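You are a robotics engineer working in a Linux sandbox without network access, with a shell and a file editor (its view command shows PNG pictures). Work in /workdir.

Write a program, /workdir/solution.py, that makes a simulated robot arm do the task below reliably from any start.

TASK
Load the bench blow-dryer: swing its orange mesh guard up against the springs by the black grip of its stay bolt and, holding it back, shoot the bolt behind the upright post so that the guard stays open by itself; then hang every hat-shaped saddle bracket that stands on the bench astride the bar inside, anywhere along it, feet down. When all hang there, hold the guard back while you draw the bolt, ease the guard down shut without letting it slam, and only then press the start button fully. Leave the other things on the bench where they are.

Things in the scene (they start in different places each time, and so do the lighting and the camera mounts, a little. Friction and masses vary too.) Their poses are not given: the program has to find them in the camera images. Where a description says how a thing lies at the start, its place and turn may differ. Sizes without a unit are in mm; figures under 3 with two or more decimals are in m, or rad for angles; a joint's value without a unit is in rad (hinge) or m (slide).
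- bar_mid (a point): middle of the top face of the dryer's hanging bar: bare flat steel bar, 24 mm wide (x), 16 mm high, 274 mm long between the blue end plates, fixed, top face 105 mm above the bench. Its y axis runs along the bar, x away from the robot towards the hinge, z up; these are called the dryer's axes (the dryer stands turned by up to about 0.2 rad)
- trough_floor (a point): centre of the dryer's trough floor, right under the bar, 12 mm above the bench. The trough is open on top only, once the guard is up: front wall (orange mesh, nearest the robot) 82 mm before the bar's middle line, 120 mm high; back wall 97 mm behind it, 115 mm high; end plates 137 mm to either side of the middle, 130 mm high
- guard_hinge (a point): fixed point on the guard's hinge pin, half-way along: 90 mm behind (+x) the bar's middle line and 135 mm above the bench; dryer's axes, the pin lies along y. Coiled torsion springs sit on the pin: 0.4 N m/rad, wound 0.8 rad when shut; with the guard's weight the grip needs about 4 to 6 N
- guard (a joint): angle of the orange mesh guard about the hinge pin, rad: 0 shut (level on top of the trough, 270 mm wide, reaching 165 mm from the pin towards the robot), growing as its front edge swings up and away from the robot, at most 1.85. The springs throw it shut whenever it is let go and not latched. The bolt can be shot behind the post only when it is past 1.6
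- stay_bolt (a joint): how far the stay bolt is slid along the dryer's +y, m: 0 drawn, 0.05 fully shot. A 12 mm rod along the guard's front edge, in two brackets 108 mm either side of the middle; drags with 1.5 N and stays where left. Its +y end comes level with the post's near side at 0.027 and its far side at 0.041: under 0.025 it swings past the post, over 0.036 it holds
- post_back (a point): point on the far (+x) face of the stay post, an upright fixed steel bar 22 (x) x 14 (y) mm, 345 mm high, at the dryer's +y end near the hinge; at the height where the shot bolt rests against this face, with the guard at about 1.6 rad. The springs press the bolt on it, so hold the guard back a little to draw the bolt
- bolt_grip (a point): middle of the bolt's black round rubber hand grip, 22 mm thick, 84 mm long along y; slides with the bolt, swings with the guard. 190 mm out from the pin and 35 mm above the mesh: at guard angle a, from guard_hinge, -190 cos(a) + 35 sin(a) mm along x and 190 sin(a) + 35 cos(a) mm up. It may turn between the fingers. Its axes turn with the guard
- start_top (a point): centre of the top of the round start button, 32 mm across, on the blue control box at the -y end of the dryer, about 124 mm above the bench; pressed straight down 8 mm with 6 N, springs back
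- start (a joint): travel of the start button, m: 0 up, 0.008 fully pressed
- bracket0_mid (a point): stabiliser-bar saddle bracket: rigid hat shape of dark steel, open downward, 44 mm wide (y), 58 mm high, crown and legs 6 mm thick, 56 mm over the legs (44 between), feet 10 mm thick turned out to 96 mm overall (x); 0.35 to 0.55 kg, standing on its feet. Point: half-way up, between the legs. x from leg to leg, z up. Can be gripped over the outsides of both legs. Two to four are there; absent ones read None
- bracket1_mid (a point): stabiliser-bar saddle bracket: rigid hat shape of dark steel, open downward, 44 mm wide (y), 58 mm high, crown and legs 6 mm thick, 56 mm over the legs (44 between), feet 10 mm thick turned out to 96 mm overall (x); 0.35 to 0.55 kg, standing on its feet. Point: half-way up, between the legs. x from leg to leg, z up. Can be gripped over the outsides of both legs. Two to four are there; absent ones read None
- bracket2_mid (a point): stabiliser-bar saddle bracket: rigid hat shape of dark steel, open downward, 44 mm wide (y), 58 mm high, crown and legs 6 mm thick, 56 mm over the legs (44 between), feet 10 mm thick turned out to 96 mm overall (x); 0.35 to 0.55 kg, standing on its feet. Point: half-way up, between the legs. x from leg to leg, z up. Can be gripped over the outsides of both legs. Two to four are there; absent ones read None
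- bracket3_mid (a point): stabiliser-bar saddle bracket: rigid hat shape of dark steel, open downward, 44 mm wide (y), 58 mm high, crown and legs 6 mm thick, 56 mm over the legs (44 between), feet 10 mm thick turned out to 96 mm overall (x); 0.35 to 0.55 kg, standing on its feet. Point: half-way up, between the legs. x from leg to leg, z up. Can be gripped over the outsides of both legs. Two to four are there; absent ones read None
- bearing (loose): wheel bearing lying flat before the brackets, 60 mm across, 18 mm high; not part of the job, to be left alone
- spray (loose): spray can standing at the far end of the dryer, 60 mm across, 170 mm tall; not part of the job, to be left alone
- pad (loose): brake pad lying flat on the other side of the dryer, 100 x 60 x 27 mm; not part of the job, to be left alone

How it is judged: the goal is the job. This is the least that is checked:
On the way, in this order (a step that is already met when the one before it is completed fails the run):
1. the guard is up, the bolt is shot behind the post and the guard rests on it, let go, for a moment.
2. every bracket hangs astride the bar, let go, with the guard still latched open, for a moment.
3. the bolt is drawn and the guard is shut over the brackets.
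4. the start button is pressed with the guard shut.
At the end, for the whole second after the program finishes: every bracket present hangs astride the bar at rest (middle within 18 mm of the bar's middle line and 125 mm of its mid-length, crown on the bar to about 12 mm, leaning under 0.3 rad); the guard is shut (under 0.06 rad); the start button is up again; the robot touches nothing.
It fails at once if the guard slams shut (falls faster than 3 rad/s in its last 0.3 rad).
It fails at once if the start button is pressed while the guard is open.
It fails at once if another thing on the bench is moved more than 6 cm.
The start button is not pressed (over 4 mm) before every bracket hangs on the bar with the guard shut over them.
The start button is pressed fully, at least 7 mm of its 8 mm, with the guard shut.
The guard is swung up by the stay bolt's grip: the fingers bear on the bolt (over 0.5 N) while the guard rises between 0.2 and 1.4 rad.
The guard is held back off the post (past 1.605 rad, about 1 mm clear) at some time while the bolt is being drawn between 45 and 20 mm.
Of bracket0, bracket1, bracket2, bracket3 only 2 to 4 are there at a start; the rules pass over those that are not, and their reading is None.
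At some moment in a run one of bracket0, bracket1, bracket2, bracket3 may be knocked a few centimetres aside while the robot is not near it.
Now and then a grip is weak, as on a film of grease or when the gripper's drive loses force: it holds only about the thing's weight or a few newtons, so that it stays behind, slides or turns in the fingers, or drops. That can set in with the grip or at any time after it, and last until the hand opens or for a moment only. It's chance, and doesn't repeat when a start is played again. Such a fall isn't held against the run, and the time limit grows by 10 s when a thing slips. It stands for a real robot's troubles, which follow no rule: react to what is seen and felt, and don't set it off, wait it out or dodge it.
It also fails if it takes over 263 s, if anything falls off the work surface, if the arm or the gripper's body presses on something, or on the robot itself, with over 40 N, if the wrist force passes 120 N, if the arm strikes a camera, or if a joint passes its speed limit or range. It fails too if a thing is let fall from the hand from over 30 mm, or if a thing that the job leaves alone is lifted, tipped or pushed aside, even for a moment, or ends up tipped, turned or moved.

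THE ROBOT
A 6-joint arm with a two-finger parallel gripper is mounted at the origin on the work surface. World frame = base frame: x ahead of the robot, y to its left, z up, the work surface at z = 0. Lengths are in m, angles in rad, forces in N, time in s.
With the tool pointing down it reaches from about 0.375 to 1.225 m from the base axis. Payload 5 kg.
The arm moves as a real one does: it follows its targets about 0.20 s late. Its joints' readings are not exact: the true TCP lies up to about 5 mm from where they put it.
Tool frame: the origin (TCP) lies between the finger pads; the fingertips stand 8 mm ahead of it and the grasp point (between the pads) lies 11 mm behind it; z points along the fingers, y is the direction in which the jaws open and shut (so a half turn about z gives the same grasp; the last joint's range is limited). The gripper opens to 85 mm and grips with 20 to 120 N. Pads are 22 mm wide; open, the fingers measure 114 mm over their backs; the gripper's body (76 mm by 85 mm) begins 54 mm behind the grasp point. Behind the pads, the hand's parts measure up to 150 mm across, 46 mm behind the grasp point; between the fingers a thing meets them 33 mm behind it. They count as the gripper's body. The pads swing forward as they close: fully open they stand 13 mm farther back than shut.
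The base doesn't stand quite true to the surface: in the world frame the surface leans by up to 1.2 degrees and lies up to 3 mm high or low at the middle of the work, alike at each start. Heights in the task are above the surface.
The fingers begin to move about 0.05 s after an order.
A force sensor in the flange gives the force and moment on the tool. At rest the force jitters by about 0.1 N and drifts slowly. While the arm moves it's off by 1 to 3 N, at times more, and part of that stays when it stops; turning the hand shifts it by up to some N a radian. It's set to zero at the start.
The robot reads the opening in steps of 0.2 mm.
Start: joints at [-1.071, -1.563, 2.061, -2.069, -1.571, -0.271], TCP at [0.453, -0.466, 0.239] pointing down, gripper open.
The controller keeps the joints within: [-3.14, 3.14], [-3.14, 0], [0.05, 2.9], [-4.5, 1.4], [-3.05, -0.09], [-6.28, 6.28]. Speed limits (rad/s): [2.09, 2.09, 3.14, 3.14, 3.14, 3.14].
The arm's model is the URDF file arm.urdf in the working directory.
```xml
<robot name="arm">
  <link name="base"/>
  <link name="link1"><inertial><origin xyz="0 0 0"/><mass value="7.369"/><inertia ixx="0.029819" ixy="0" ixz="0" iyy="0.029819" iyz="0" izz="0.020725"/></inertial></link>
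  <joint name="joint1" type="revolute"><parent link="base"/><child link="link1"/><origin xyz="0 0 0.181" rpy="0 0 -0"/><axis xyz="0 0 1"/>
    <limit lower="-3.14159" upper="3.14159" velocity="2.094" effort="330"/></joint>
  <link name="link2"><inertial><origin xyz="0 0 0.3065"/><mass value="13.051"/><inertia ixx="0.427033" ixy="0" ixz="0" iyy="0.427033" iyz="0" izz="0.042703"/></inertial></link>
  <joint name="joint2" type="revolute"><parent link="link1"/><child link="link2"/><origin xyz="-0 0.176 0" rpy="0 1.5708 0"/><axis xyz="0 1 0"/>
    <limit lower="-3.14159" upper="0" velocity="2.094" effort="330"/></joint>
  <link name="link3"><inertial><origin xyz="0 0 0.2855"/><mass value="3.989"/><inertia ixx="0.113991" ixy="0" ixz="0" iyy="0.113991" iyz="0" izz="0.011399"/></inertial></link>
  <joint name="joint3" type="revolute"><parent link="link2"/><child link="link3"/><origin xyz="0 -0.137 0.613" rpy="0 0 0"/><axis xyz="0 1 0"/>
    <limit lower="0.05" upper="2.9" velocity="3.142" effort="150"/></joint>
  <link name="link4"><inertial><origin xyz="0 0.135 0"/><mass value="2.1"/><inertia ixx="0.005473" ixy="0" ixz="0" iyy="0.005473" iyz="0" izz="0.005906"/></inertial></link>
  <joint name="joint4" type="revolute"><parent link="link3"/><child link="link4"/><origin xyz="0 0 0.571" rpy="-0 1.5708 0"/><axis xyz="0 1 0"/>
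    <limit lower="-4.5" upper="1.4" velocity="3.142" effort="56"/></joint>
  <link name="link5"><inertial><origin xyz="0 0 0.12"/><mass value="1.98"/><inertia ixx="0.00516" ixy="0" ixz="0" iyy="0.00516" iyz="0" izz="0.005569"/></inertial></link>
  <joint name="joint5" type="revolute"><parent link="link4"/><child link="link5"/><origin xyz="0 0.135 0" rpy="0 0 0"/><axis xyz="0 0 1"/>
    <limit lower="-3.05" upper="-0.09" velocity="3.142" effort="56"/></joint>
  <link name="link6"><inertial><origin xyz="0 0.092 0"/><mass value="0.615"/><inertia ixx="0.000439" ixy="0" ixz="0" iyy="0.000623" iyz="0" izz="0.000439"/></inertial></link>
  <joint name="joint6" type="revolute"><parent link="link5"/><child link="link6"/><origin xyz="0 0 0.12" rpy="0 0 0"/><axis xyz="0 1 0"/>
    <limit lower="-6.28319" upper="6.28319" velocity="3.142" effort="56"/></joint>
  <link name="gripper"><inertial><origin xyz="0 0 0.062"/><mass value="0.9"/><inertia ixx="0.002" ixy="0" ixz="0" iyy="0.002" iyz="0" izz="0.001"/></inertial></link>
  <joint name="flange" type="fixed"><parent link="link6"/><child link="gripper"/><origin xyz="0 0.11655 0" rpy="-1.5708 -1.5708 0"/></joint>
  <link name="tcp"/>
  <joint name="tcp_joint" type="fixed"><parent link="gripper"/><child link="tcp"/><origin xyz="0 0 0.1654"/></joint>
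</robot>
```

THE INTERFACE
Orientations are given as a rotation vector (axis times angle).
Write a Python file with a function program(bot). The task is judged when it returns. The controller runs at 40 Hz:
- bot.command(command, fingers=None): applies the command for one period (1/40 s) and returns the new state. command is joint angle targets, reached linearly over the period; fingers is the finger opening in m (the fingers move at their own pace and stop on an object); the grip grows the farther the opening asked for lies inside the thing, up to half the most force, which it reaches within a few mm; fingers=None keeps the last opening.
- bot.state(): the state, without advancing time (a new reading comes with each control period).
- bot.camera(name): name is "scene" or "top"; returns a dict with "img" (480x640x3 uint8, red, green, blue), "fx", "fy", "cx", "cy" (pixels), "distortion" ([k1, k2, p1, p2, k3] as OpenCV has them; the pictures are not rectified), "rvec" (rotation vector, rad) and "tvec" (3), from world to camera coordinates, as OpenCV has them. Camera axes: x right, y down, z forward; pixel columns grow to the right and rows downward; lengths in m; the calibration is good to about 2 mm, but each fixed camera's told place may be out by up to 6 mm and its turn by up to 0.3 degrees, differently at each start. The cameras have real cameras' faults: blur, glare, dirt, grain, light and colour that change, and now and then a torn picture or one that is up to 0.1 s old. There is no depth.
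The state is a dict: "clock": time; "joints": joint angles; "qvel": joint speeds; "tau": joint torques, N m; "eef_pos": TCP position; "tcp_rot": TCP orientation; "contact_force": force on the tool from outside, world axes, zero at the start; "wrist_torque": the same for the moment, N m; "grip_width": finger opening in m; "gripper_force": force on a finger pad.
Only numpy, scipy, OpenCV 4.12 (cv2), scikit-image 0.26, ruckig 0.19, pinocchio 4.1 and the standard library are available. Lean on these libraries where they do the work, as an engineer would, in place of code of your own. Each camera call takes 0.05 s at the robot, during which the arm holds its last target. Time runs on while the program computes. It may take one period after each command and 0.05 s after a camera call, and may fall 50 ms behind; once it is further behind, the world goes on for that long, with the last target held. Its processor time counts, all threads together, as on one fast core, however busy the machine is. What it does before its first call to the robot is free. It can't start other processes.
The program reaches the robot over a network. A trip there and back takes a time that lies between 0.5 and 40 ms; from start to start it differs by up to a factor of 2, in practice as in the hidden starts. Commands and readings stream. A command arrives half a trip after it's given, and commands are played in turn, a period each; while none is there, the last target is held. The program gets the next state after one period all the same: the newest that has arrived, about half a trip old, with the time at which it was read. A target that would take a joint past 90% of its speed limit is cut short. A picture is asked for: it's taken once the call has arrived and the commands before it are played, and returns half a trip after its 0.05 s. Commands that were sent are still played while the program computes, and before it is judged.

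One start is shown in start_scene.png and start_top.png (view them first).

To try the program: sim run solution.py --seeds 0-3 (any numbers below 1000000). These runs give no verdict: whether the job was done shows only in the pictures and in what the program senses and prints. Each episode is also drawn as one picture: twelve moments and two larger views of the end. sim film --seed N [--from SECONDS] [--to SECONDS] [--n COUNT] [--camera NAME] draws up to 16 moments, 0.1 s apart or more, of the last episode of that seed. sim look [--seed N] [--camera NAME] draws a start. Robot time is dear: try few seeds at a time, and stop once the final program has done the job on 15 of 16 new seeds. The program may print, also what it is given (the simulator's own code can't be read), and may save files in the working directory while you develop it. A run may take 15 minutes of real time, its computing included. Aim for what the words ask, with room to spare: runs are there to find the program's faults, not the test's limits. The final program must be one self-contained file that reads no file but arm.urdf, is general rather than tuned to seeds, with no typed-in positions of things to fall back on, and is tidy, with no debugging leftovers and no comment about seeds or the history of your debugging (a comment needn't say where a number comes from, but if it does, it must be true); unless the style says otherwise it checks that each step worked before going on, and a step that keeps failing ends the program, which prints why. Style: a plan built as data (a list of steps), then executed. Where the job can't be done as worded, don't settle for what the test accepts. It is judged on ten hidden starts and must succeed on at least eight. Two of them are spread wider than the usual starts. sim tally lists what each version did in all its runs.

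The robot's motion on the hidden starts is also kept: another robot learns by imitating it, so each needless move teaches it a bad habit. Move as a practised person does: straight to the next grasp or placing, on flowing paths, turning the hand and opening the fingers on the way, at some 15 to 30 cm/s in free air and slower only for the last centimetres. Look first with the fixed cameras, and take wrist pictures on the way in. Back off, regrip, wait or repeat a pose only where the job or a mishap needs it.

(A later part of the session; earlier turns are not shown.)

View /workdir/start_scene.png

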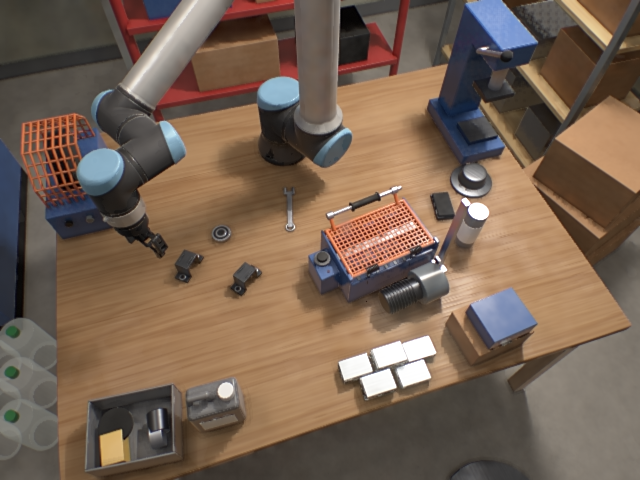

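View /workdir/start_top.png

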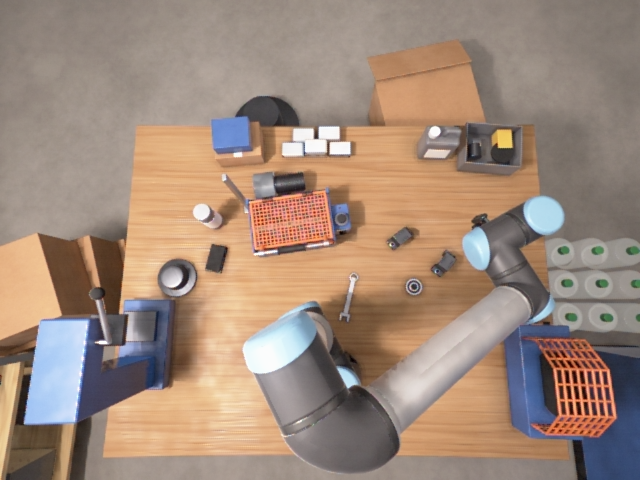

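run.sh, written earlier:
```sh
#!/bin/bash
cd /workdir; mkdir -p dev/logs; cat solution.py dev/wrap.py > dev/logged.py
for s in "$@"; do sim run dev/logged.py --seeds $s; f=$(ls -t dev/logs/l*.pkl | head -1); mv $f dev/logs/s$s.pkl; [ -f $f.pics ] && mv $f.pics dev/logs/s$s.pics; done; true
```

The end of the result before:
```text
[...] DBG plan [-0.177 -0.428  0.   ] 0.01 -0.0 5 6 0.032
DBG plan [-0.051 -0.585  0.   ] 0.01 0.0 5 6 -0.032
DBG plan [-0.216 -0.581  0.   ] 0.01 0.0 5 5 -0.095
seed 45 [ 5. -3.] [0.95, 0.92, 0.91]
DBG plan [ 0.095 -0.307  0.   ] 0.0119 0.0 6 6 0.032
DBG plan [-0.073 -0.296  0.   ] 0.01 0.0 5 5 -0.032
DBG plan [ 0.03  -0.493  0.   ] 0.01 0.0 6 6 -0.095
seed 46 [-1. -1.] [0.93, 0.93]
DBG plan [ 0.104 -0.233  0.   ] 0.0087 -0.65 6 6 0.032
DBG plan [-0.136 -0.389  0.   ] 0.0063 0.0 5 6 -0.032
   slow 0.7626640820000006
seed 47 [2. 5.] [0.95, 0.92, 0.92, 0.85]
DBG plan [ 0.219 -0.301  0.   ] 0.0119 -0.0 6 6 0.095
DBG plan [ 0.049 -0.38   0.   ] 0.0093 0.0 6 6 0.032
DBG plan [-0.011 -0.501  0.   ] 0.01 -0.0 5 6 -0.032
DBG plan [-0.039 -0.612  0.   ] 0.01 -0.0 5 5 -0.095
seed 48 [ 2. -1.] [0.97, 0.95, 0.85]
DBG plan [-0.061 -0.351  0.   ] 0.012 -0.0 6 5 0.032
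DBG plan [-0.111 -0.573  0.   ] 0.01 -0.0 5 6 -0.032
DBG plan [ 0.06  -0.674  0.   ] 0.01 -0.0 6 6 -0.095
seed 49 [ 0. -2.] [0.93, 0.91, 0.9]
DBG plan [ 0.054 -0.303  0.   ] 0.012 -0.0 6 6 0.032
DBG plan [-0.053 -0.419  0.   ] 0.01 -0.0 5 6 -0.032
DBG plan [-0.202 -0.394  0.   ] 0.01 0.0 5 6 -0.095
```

```bash
cd /workdir; cat > dev/det.py <<'E'
import sys,pickle,time;sys.path.insert(0,'.')
import numpy as np, cv2, solution as S
class Bot:
    def __init__(s,seed): s.d=pickle.load(open(f'dev/data/s{seed}.pkl','rb'));s.i=0
    def state(s): return s.d['state']
    def camera(s,n): s.i+=1;return s.d[n][s.i%4]
S.SEEN=.6;ims=[];ALL={}
for seed in range(50):
    job=S.Job(Bot(seed));S.survey(job);f=job.search.result();v=job.first_views[0]
    ALL[seed]=(v,job.dryer,f)
    im=v[0].plan((.55,-.27),(.3,.33),.03,.002).clip(0,255).astype(np.uint8)[...,::-1].copy()
    for x in f:
        p=((x.place.xy-(.25,-.6))/.002).astype(int)[::-1]
        if x.score>.66:cv2.putText(im,'%d'%(x.score*100),tuple(p),0,.6,(0,255,0) if x.score>.74 else (0,0,255),2)
    cv2.putText(im,str(seed),(5,290),0,.7,(255,0,0),2);ims.append(im)
pickle.dump(ALL,open('dev/all.pkl','wb'))
cv2.imwrite('dev/m.png',np.vstack([np.hstack(ims[i:i+6]) for i in range(20,50,6)]))
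E
python dev/det.py
```

View /workdir/dev/m.png

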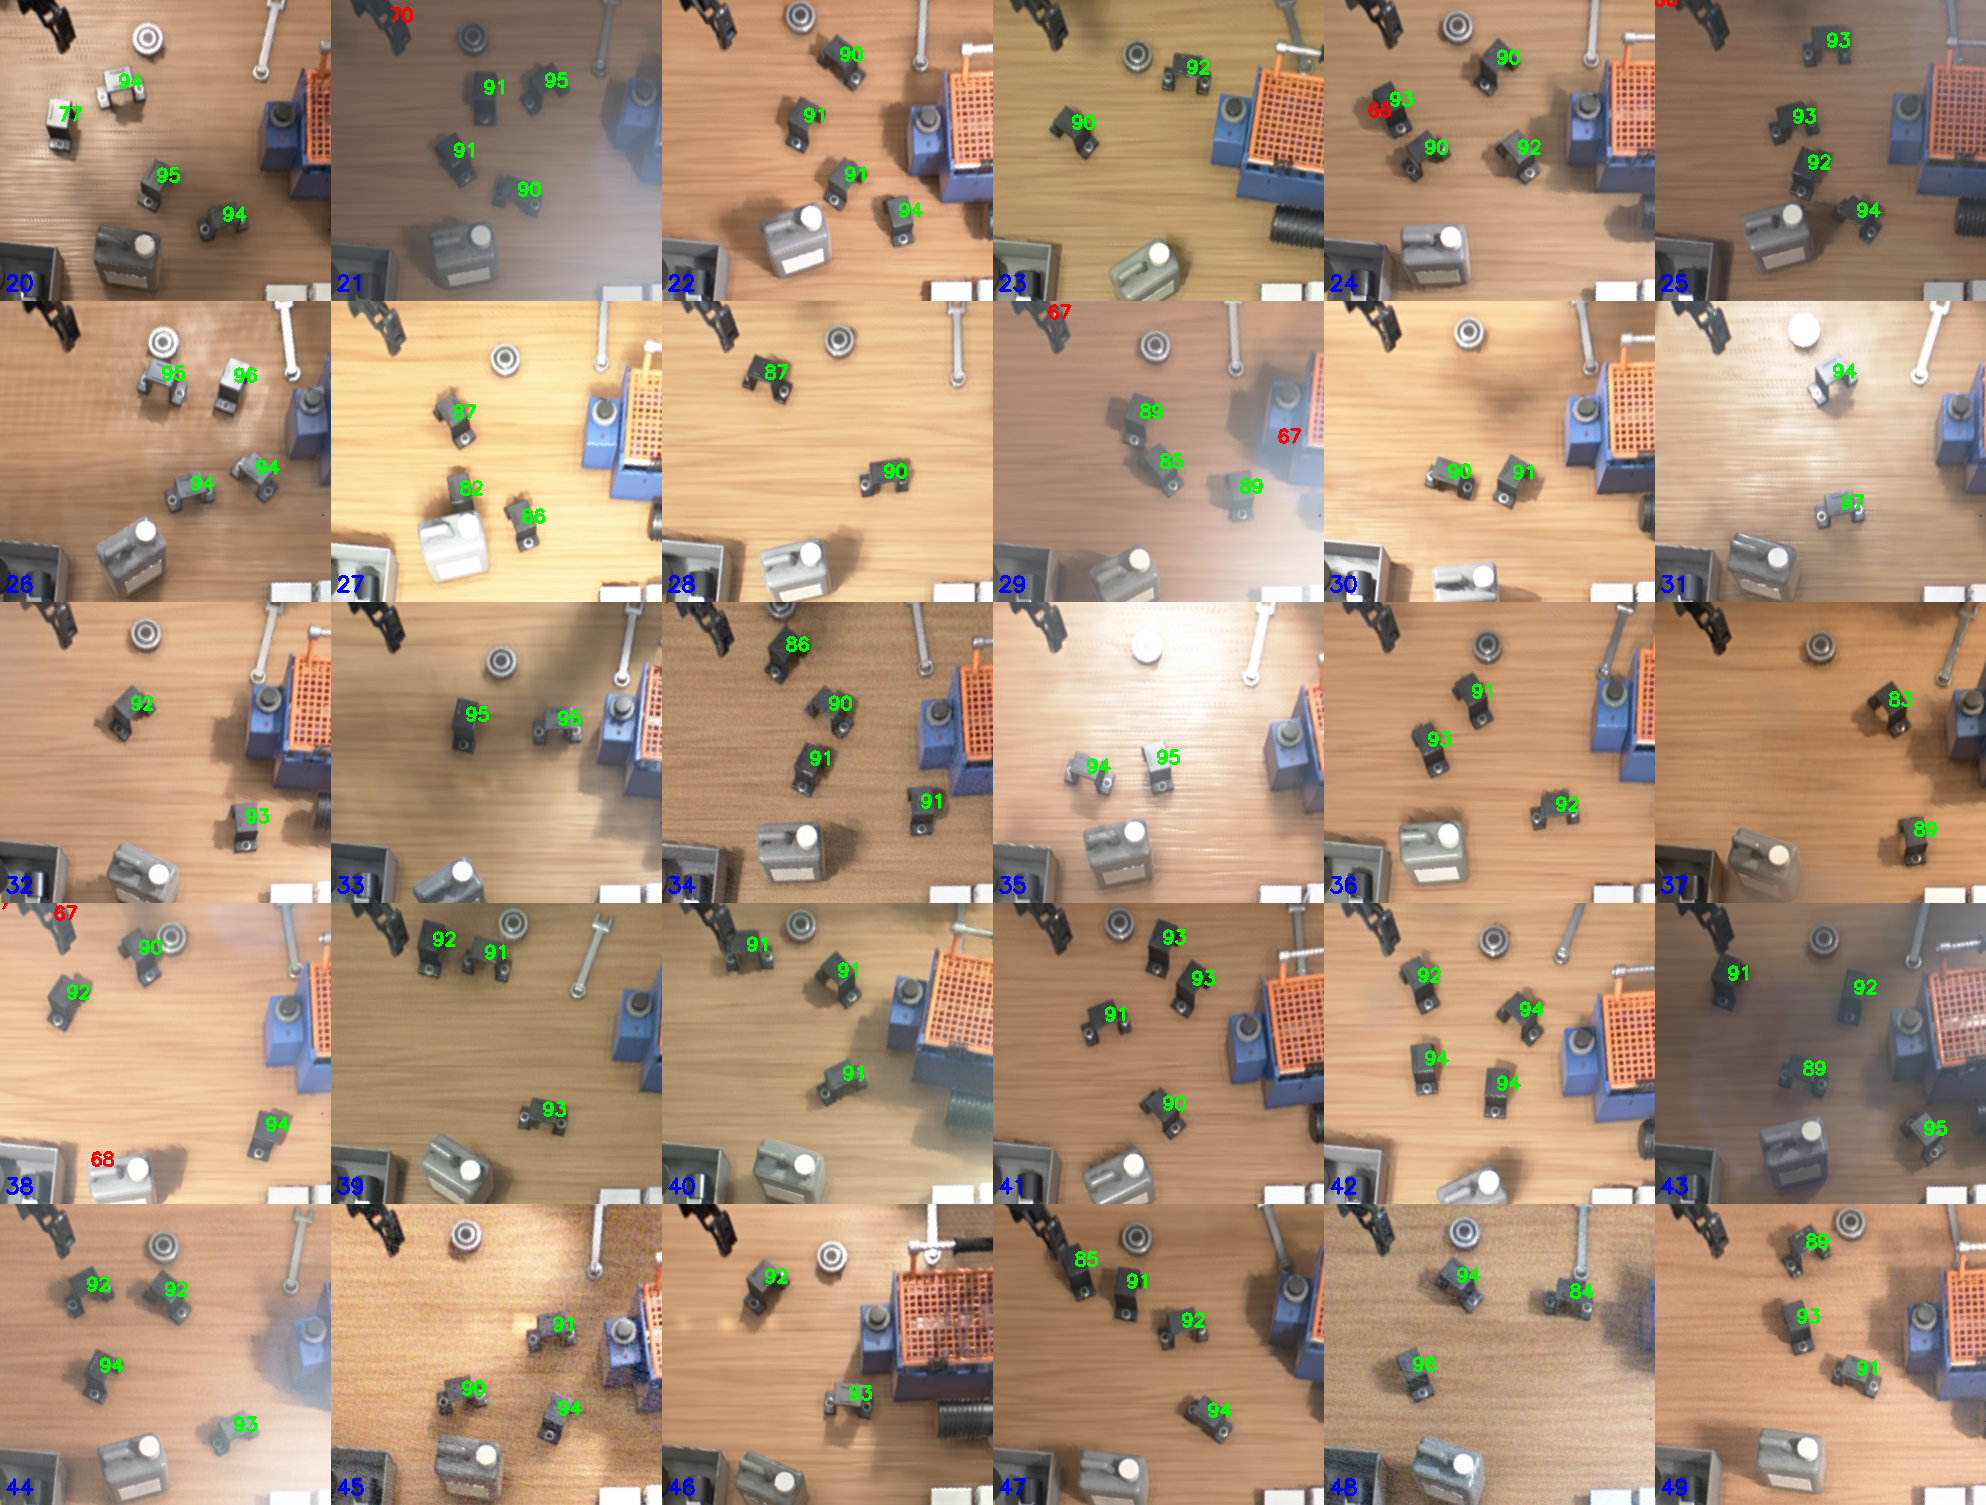

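```bash
cd /workdir; python - <<'E'
s=open('solution.py').read()
s=s.replace("SEEN, CLEARLY_SEEN = 0.74, 0.82 ","SEEN, CLEARLY_SEEN = 0.73, 0.80 ")
a=s.index("def glimpse(");b=s.index("class Task:")
s=s[:a]+'''def still_there(place, before, now):
    """Whether the bracket located in one view is in the same place in a later view of that camera."""
    yaws = place.yaw + np.array([-0.3, 0, 0.3])
    seen = Task(Outlines([now], place.xy, (0.15, 0.15)).search(HAT, place.xy, 0.02, yaws)).result()
    if seen.score > SEEN and np.linalg.norm(seen.place.xy - place.xy) < 0.007 and seen.place.yaw == yaws[1]:
        return True
    # In glare, or half hidden, the outline fits badly; then the two pictures themselves must be alike.
    old, new = (cv2.GaussianBlur(view.plan(place.xy, (0.04, 0.04), Outlines.Z, Outlines.RES), (0, 0), 1)
                for view in (before, now))
    return cv2.matchTemplate(old, new, cv2.TM_CCOEFF_NORMED)[0, 0] > 0.88


'''+s[b:]
a=s.index("    doubtful: bool = False");b=s.index("class Job:")
s=s[:a]+'''    score: float
    doubtful: bool = False


'''+s[b:]
s=s.replace("bracket.still_there(view)","still_there(bracket.place, bracket.view, view)").replace("bracket.still_there(glance[0])","still_there(bracket.place, bracket.view, glance[0])")
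s=s.replace("seen.place.yaw), views[0]) for","seen.place.yaw), views[0], seen.score) for").replace("Bracket(seen.place, job.first_views[0][0])","Bracket(seen.place, job.first_views[0][0], seen.score)").replace("Bracket(seen.place, views[0])","Bracket(seen.place, views[0], seen.score)")
s=s.replace("if seen.score > CLEARLY_SEEN and len(job.brackets)","if len(job.brackets)")
s=s.replace("""            relocate(job, bracket, views)
""","""            relocate(job, bracket, views)
        job.brackets = [b for b in job.brackets if not b.doubtful or b.score > CLEARLY_SEEN]
""")
s=s.replace("""    best, most = None, -0.008
    for i in sorted(range(len(grasps)), key=lambda i: -round(room[i], 3)):
        if room[i] < most + 0.002:
            break
""","""    room = np.minimum(room, clearance([arm.pose], arm.q, obstacles))
    cost = 0.006 * np.abs(LEANS)
    best, most = None, -0.012
    for i in np.argsort(cost - room, kind="stable"):
        if room[i] - cost[i] < most + 0.002:
            break
""").replace("""        if min(fetch_gap, carry_gap) > most + 0.002:
            best, most = (fetch, carry), min(fetch_gap, carry_gap)""","""        if min(fetch_gap, carry_gap) - cost[i] > most:
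            best, most = (fetch, carry), min(fetch_gap, carry_gap) - cost[i]""")
open('solution.py','w').write(s)
E
sed -i 's/^S.SEEN=.*//; s/    if S.SEEN<.74: continue//' dev/offline.py; python dev/offline.py | grep -v "found\|seed\| -\?0.0 [56] [56]"; dev/run.sh 27 25 8 | grep -v "^ *[0-9.]* s  \(let\|look over\|hold\|choose\|hang it\)"
```

```text
DBG plan [ 0.195 -0.137  0.   ] 0.0087 -0.5 6 7 0.032
DBG plan [ 0.15  -0.235  0.   ] 0.0098 -0.2 6 6 0.032
DBG plan [ 0.181 -0.228  0.   ] 0.0096 -0.2 6 6 0.032
DBG plan [ 0.181 -0.16   0.   ] 0.0047 -0.65 6 6 0.032
DBG plan [ 0.19  -0.241  0.   ] 0.0108 -0.2 6 6 0.095
DBG plan [ 0.149 -0.214  0.   ] 0.0078 -0.2 6 6 0.032
DBG plan [ 0.139 -0.217  0.   ] 0.0053 -0.65 6 6 0.032
DBG plan [ 0.134 -0.233  0.   ] 0.0083 -0.2 6 6 0.095
DBG plan [ 0.188 -0.197  0.   ] 0.0079 -0.35 6 6 0.032
DBG plan [ 0.132 -0.208  0.   ] 0.0108 -0.2 6 6 0.095
DBG plan [ 0.184 -0.215  0.   ] 0.0083 -0.2 6 6 0.032
DBG plan [ 0.173 -0.162  0.   ] 0.0087 -0.5 6 6 0.095
seed 27: ran (21.38 s, 0.38 s of it while the program computed)
  peaks (forces smoothed over 0.04 s; joint_speed as a share of its limit): {'wrist_N': 41.17, 'joint_speed': 0.5}
  printed:
      0.0 s  take the grip
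    DBG grip 0.020531999999999998 12.2 0.0022
      4.4 s  swing the guard up
      6.8 s  shoot the bolt
    DBG slide touch 0.038881406205328435
      7.8 s  rest the bolt on the post
    DBG post [-0.0015 -0.0006  0.0011]
    DBG found [0.88, 0.88, 0.83]
      8.9 s  pick up a bracket
    DBG plan [ 0.171 -0.318  0.   ] 0.0116 -0.0 6 6 0.032
    DBG grasp 0.055695999999999996 57 [-7.9  3.6 23.5]
    DBG seat touch 0.0015 0.055223999999999995 [-0.003  0.032  0.093]
     16.3 s  pick up a bracket
    DBG plan [ 0.127 -0.444  0.   ] 0.0098 -0.0 6 6 -0.032
    DBG grasp 0.055459999999999995 53 [-13.2   7.5  49.9]
    DBG seat bump -0.0524 0.055223999999999995 [ 0.128 -0.444  0.04 ]
    stopped at 'hang it on the bar': the bracket did not go down over the bar
seed 27 drawn, picture: /workdir/pics/film_62_27.png
1 run
seed 25: ran (6.94 s, 0.42 s of it while the program computed)
  peaks (forces smoothed over 0.04 s; joint_speed as a share of its limit): {'wrist_N': 34.22, 'joint_speed': 0.44}
  printed:
      0.0 s  take the grip
    DBG grip 0.020295999999999998 -28.7 -0.0031
      4.3 s  swing the guard up
    stopped at 'swing the guard up': the guard is jammed
seed 25 drawn, picture: /workdir/pics/film_63_25.png
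1 run
seed 8: ran (60.7 s, 1.02 s of it while the program computed)
  peaks (forces smoothed over 0.04 s; joint_speed as a share of its limit): {'wrist_N': 34.63, 'joint_speed': 0.61}
  printed:
      0.0 s  take the grip
    DBG grip 0.020531999999999998 8.2 0.0017
      4.8 s  swing the guard up
      7.2 s  shoot the bolt
    DBG slide touch 0.04202415941751487
      8.4 s  rest the bolt on the post
    DBG post [-0.0017 -0.0006  0.0011]
    DBG found [0.9, 0.88, 0.84, 0.77]
      9.6 s  pick up a bracket
    DBG plan [ 0.115 -0.384  0.   ] 0.012 -0.0 6 6 0.095
    DBG grasp 0.055223999999999995 65 [-2.4  3.2 -1.8]
    DBG seat touch 0.0022 0.055223999999999995 [-0.003  0.095  0.094]
             a bracket has moved by 0.075 m
     17.3 s  pick up a bracket
    DBG plan [-0.009 -0.541  0.   ] 0.0098 0.0 5 6 0.032
    DBG grasp 0.055695999999999996 62 [-1.5  8.8  9.6]
    DBG seat touch 0.002 0.055695999999999996 [-0.003  0.032  0.094]
     26.0 s  pick up a bracket
    DBG plan [-0.152 -0.54   0.   ] 0.0098 -0.0 5 6 -0.032
    DBG grasp 0.055459999999999995 64 [1.9 1.6 6. ]
    DBG seat touch 0.0013 0.055223999999999995 [-0.003 -0.032  0.093]
     34.0 s  pick up a bracket
    DBG plan [-0.141 -0.725  0.   ] 0.0097 -0.0 5 5 -0.095
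    DBG grasp 0.055459999999999995 64 [ 5.3 -1.5  0.2]
    DBG seat lost 0.0567 0.047908 [-0.137 -0.707  0.131]
             the bracket slipped out of the fingers
     39.4 s  look for the brackets again
    DBG again [(array([ 0.43 , -0.495]), 0.78)]
     40.4 s  pick up a bracket
    DBG plan [-0.142 -0.724  0.   ] 0.012 -0.0 5 5 -0.095
    DBG grasp 0.055223999999999995 65 [ 4.5 -1.3 -0.6]
    DBG seat touch 0.001 0.055223999999999995 [-0.003 -0.095  0.093]
     47.4 s  take the grip
     51.0 s  draw the bolt
    DBG slide touch 0.05036522511137856
     52.1 s  ease the guard shut
    DBG shut touch -0.0026
     55.2 s  press start
    DBG press touch -4.6795606868016426e-05
    done
seed 8 drawn, picture: /workdir/pics/film_64_8.png
1 run
```

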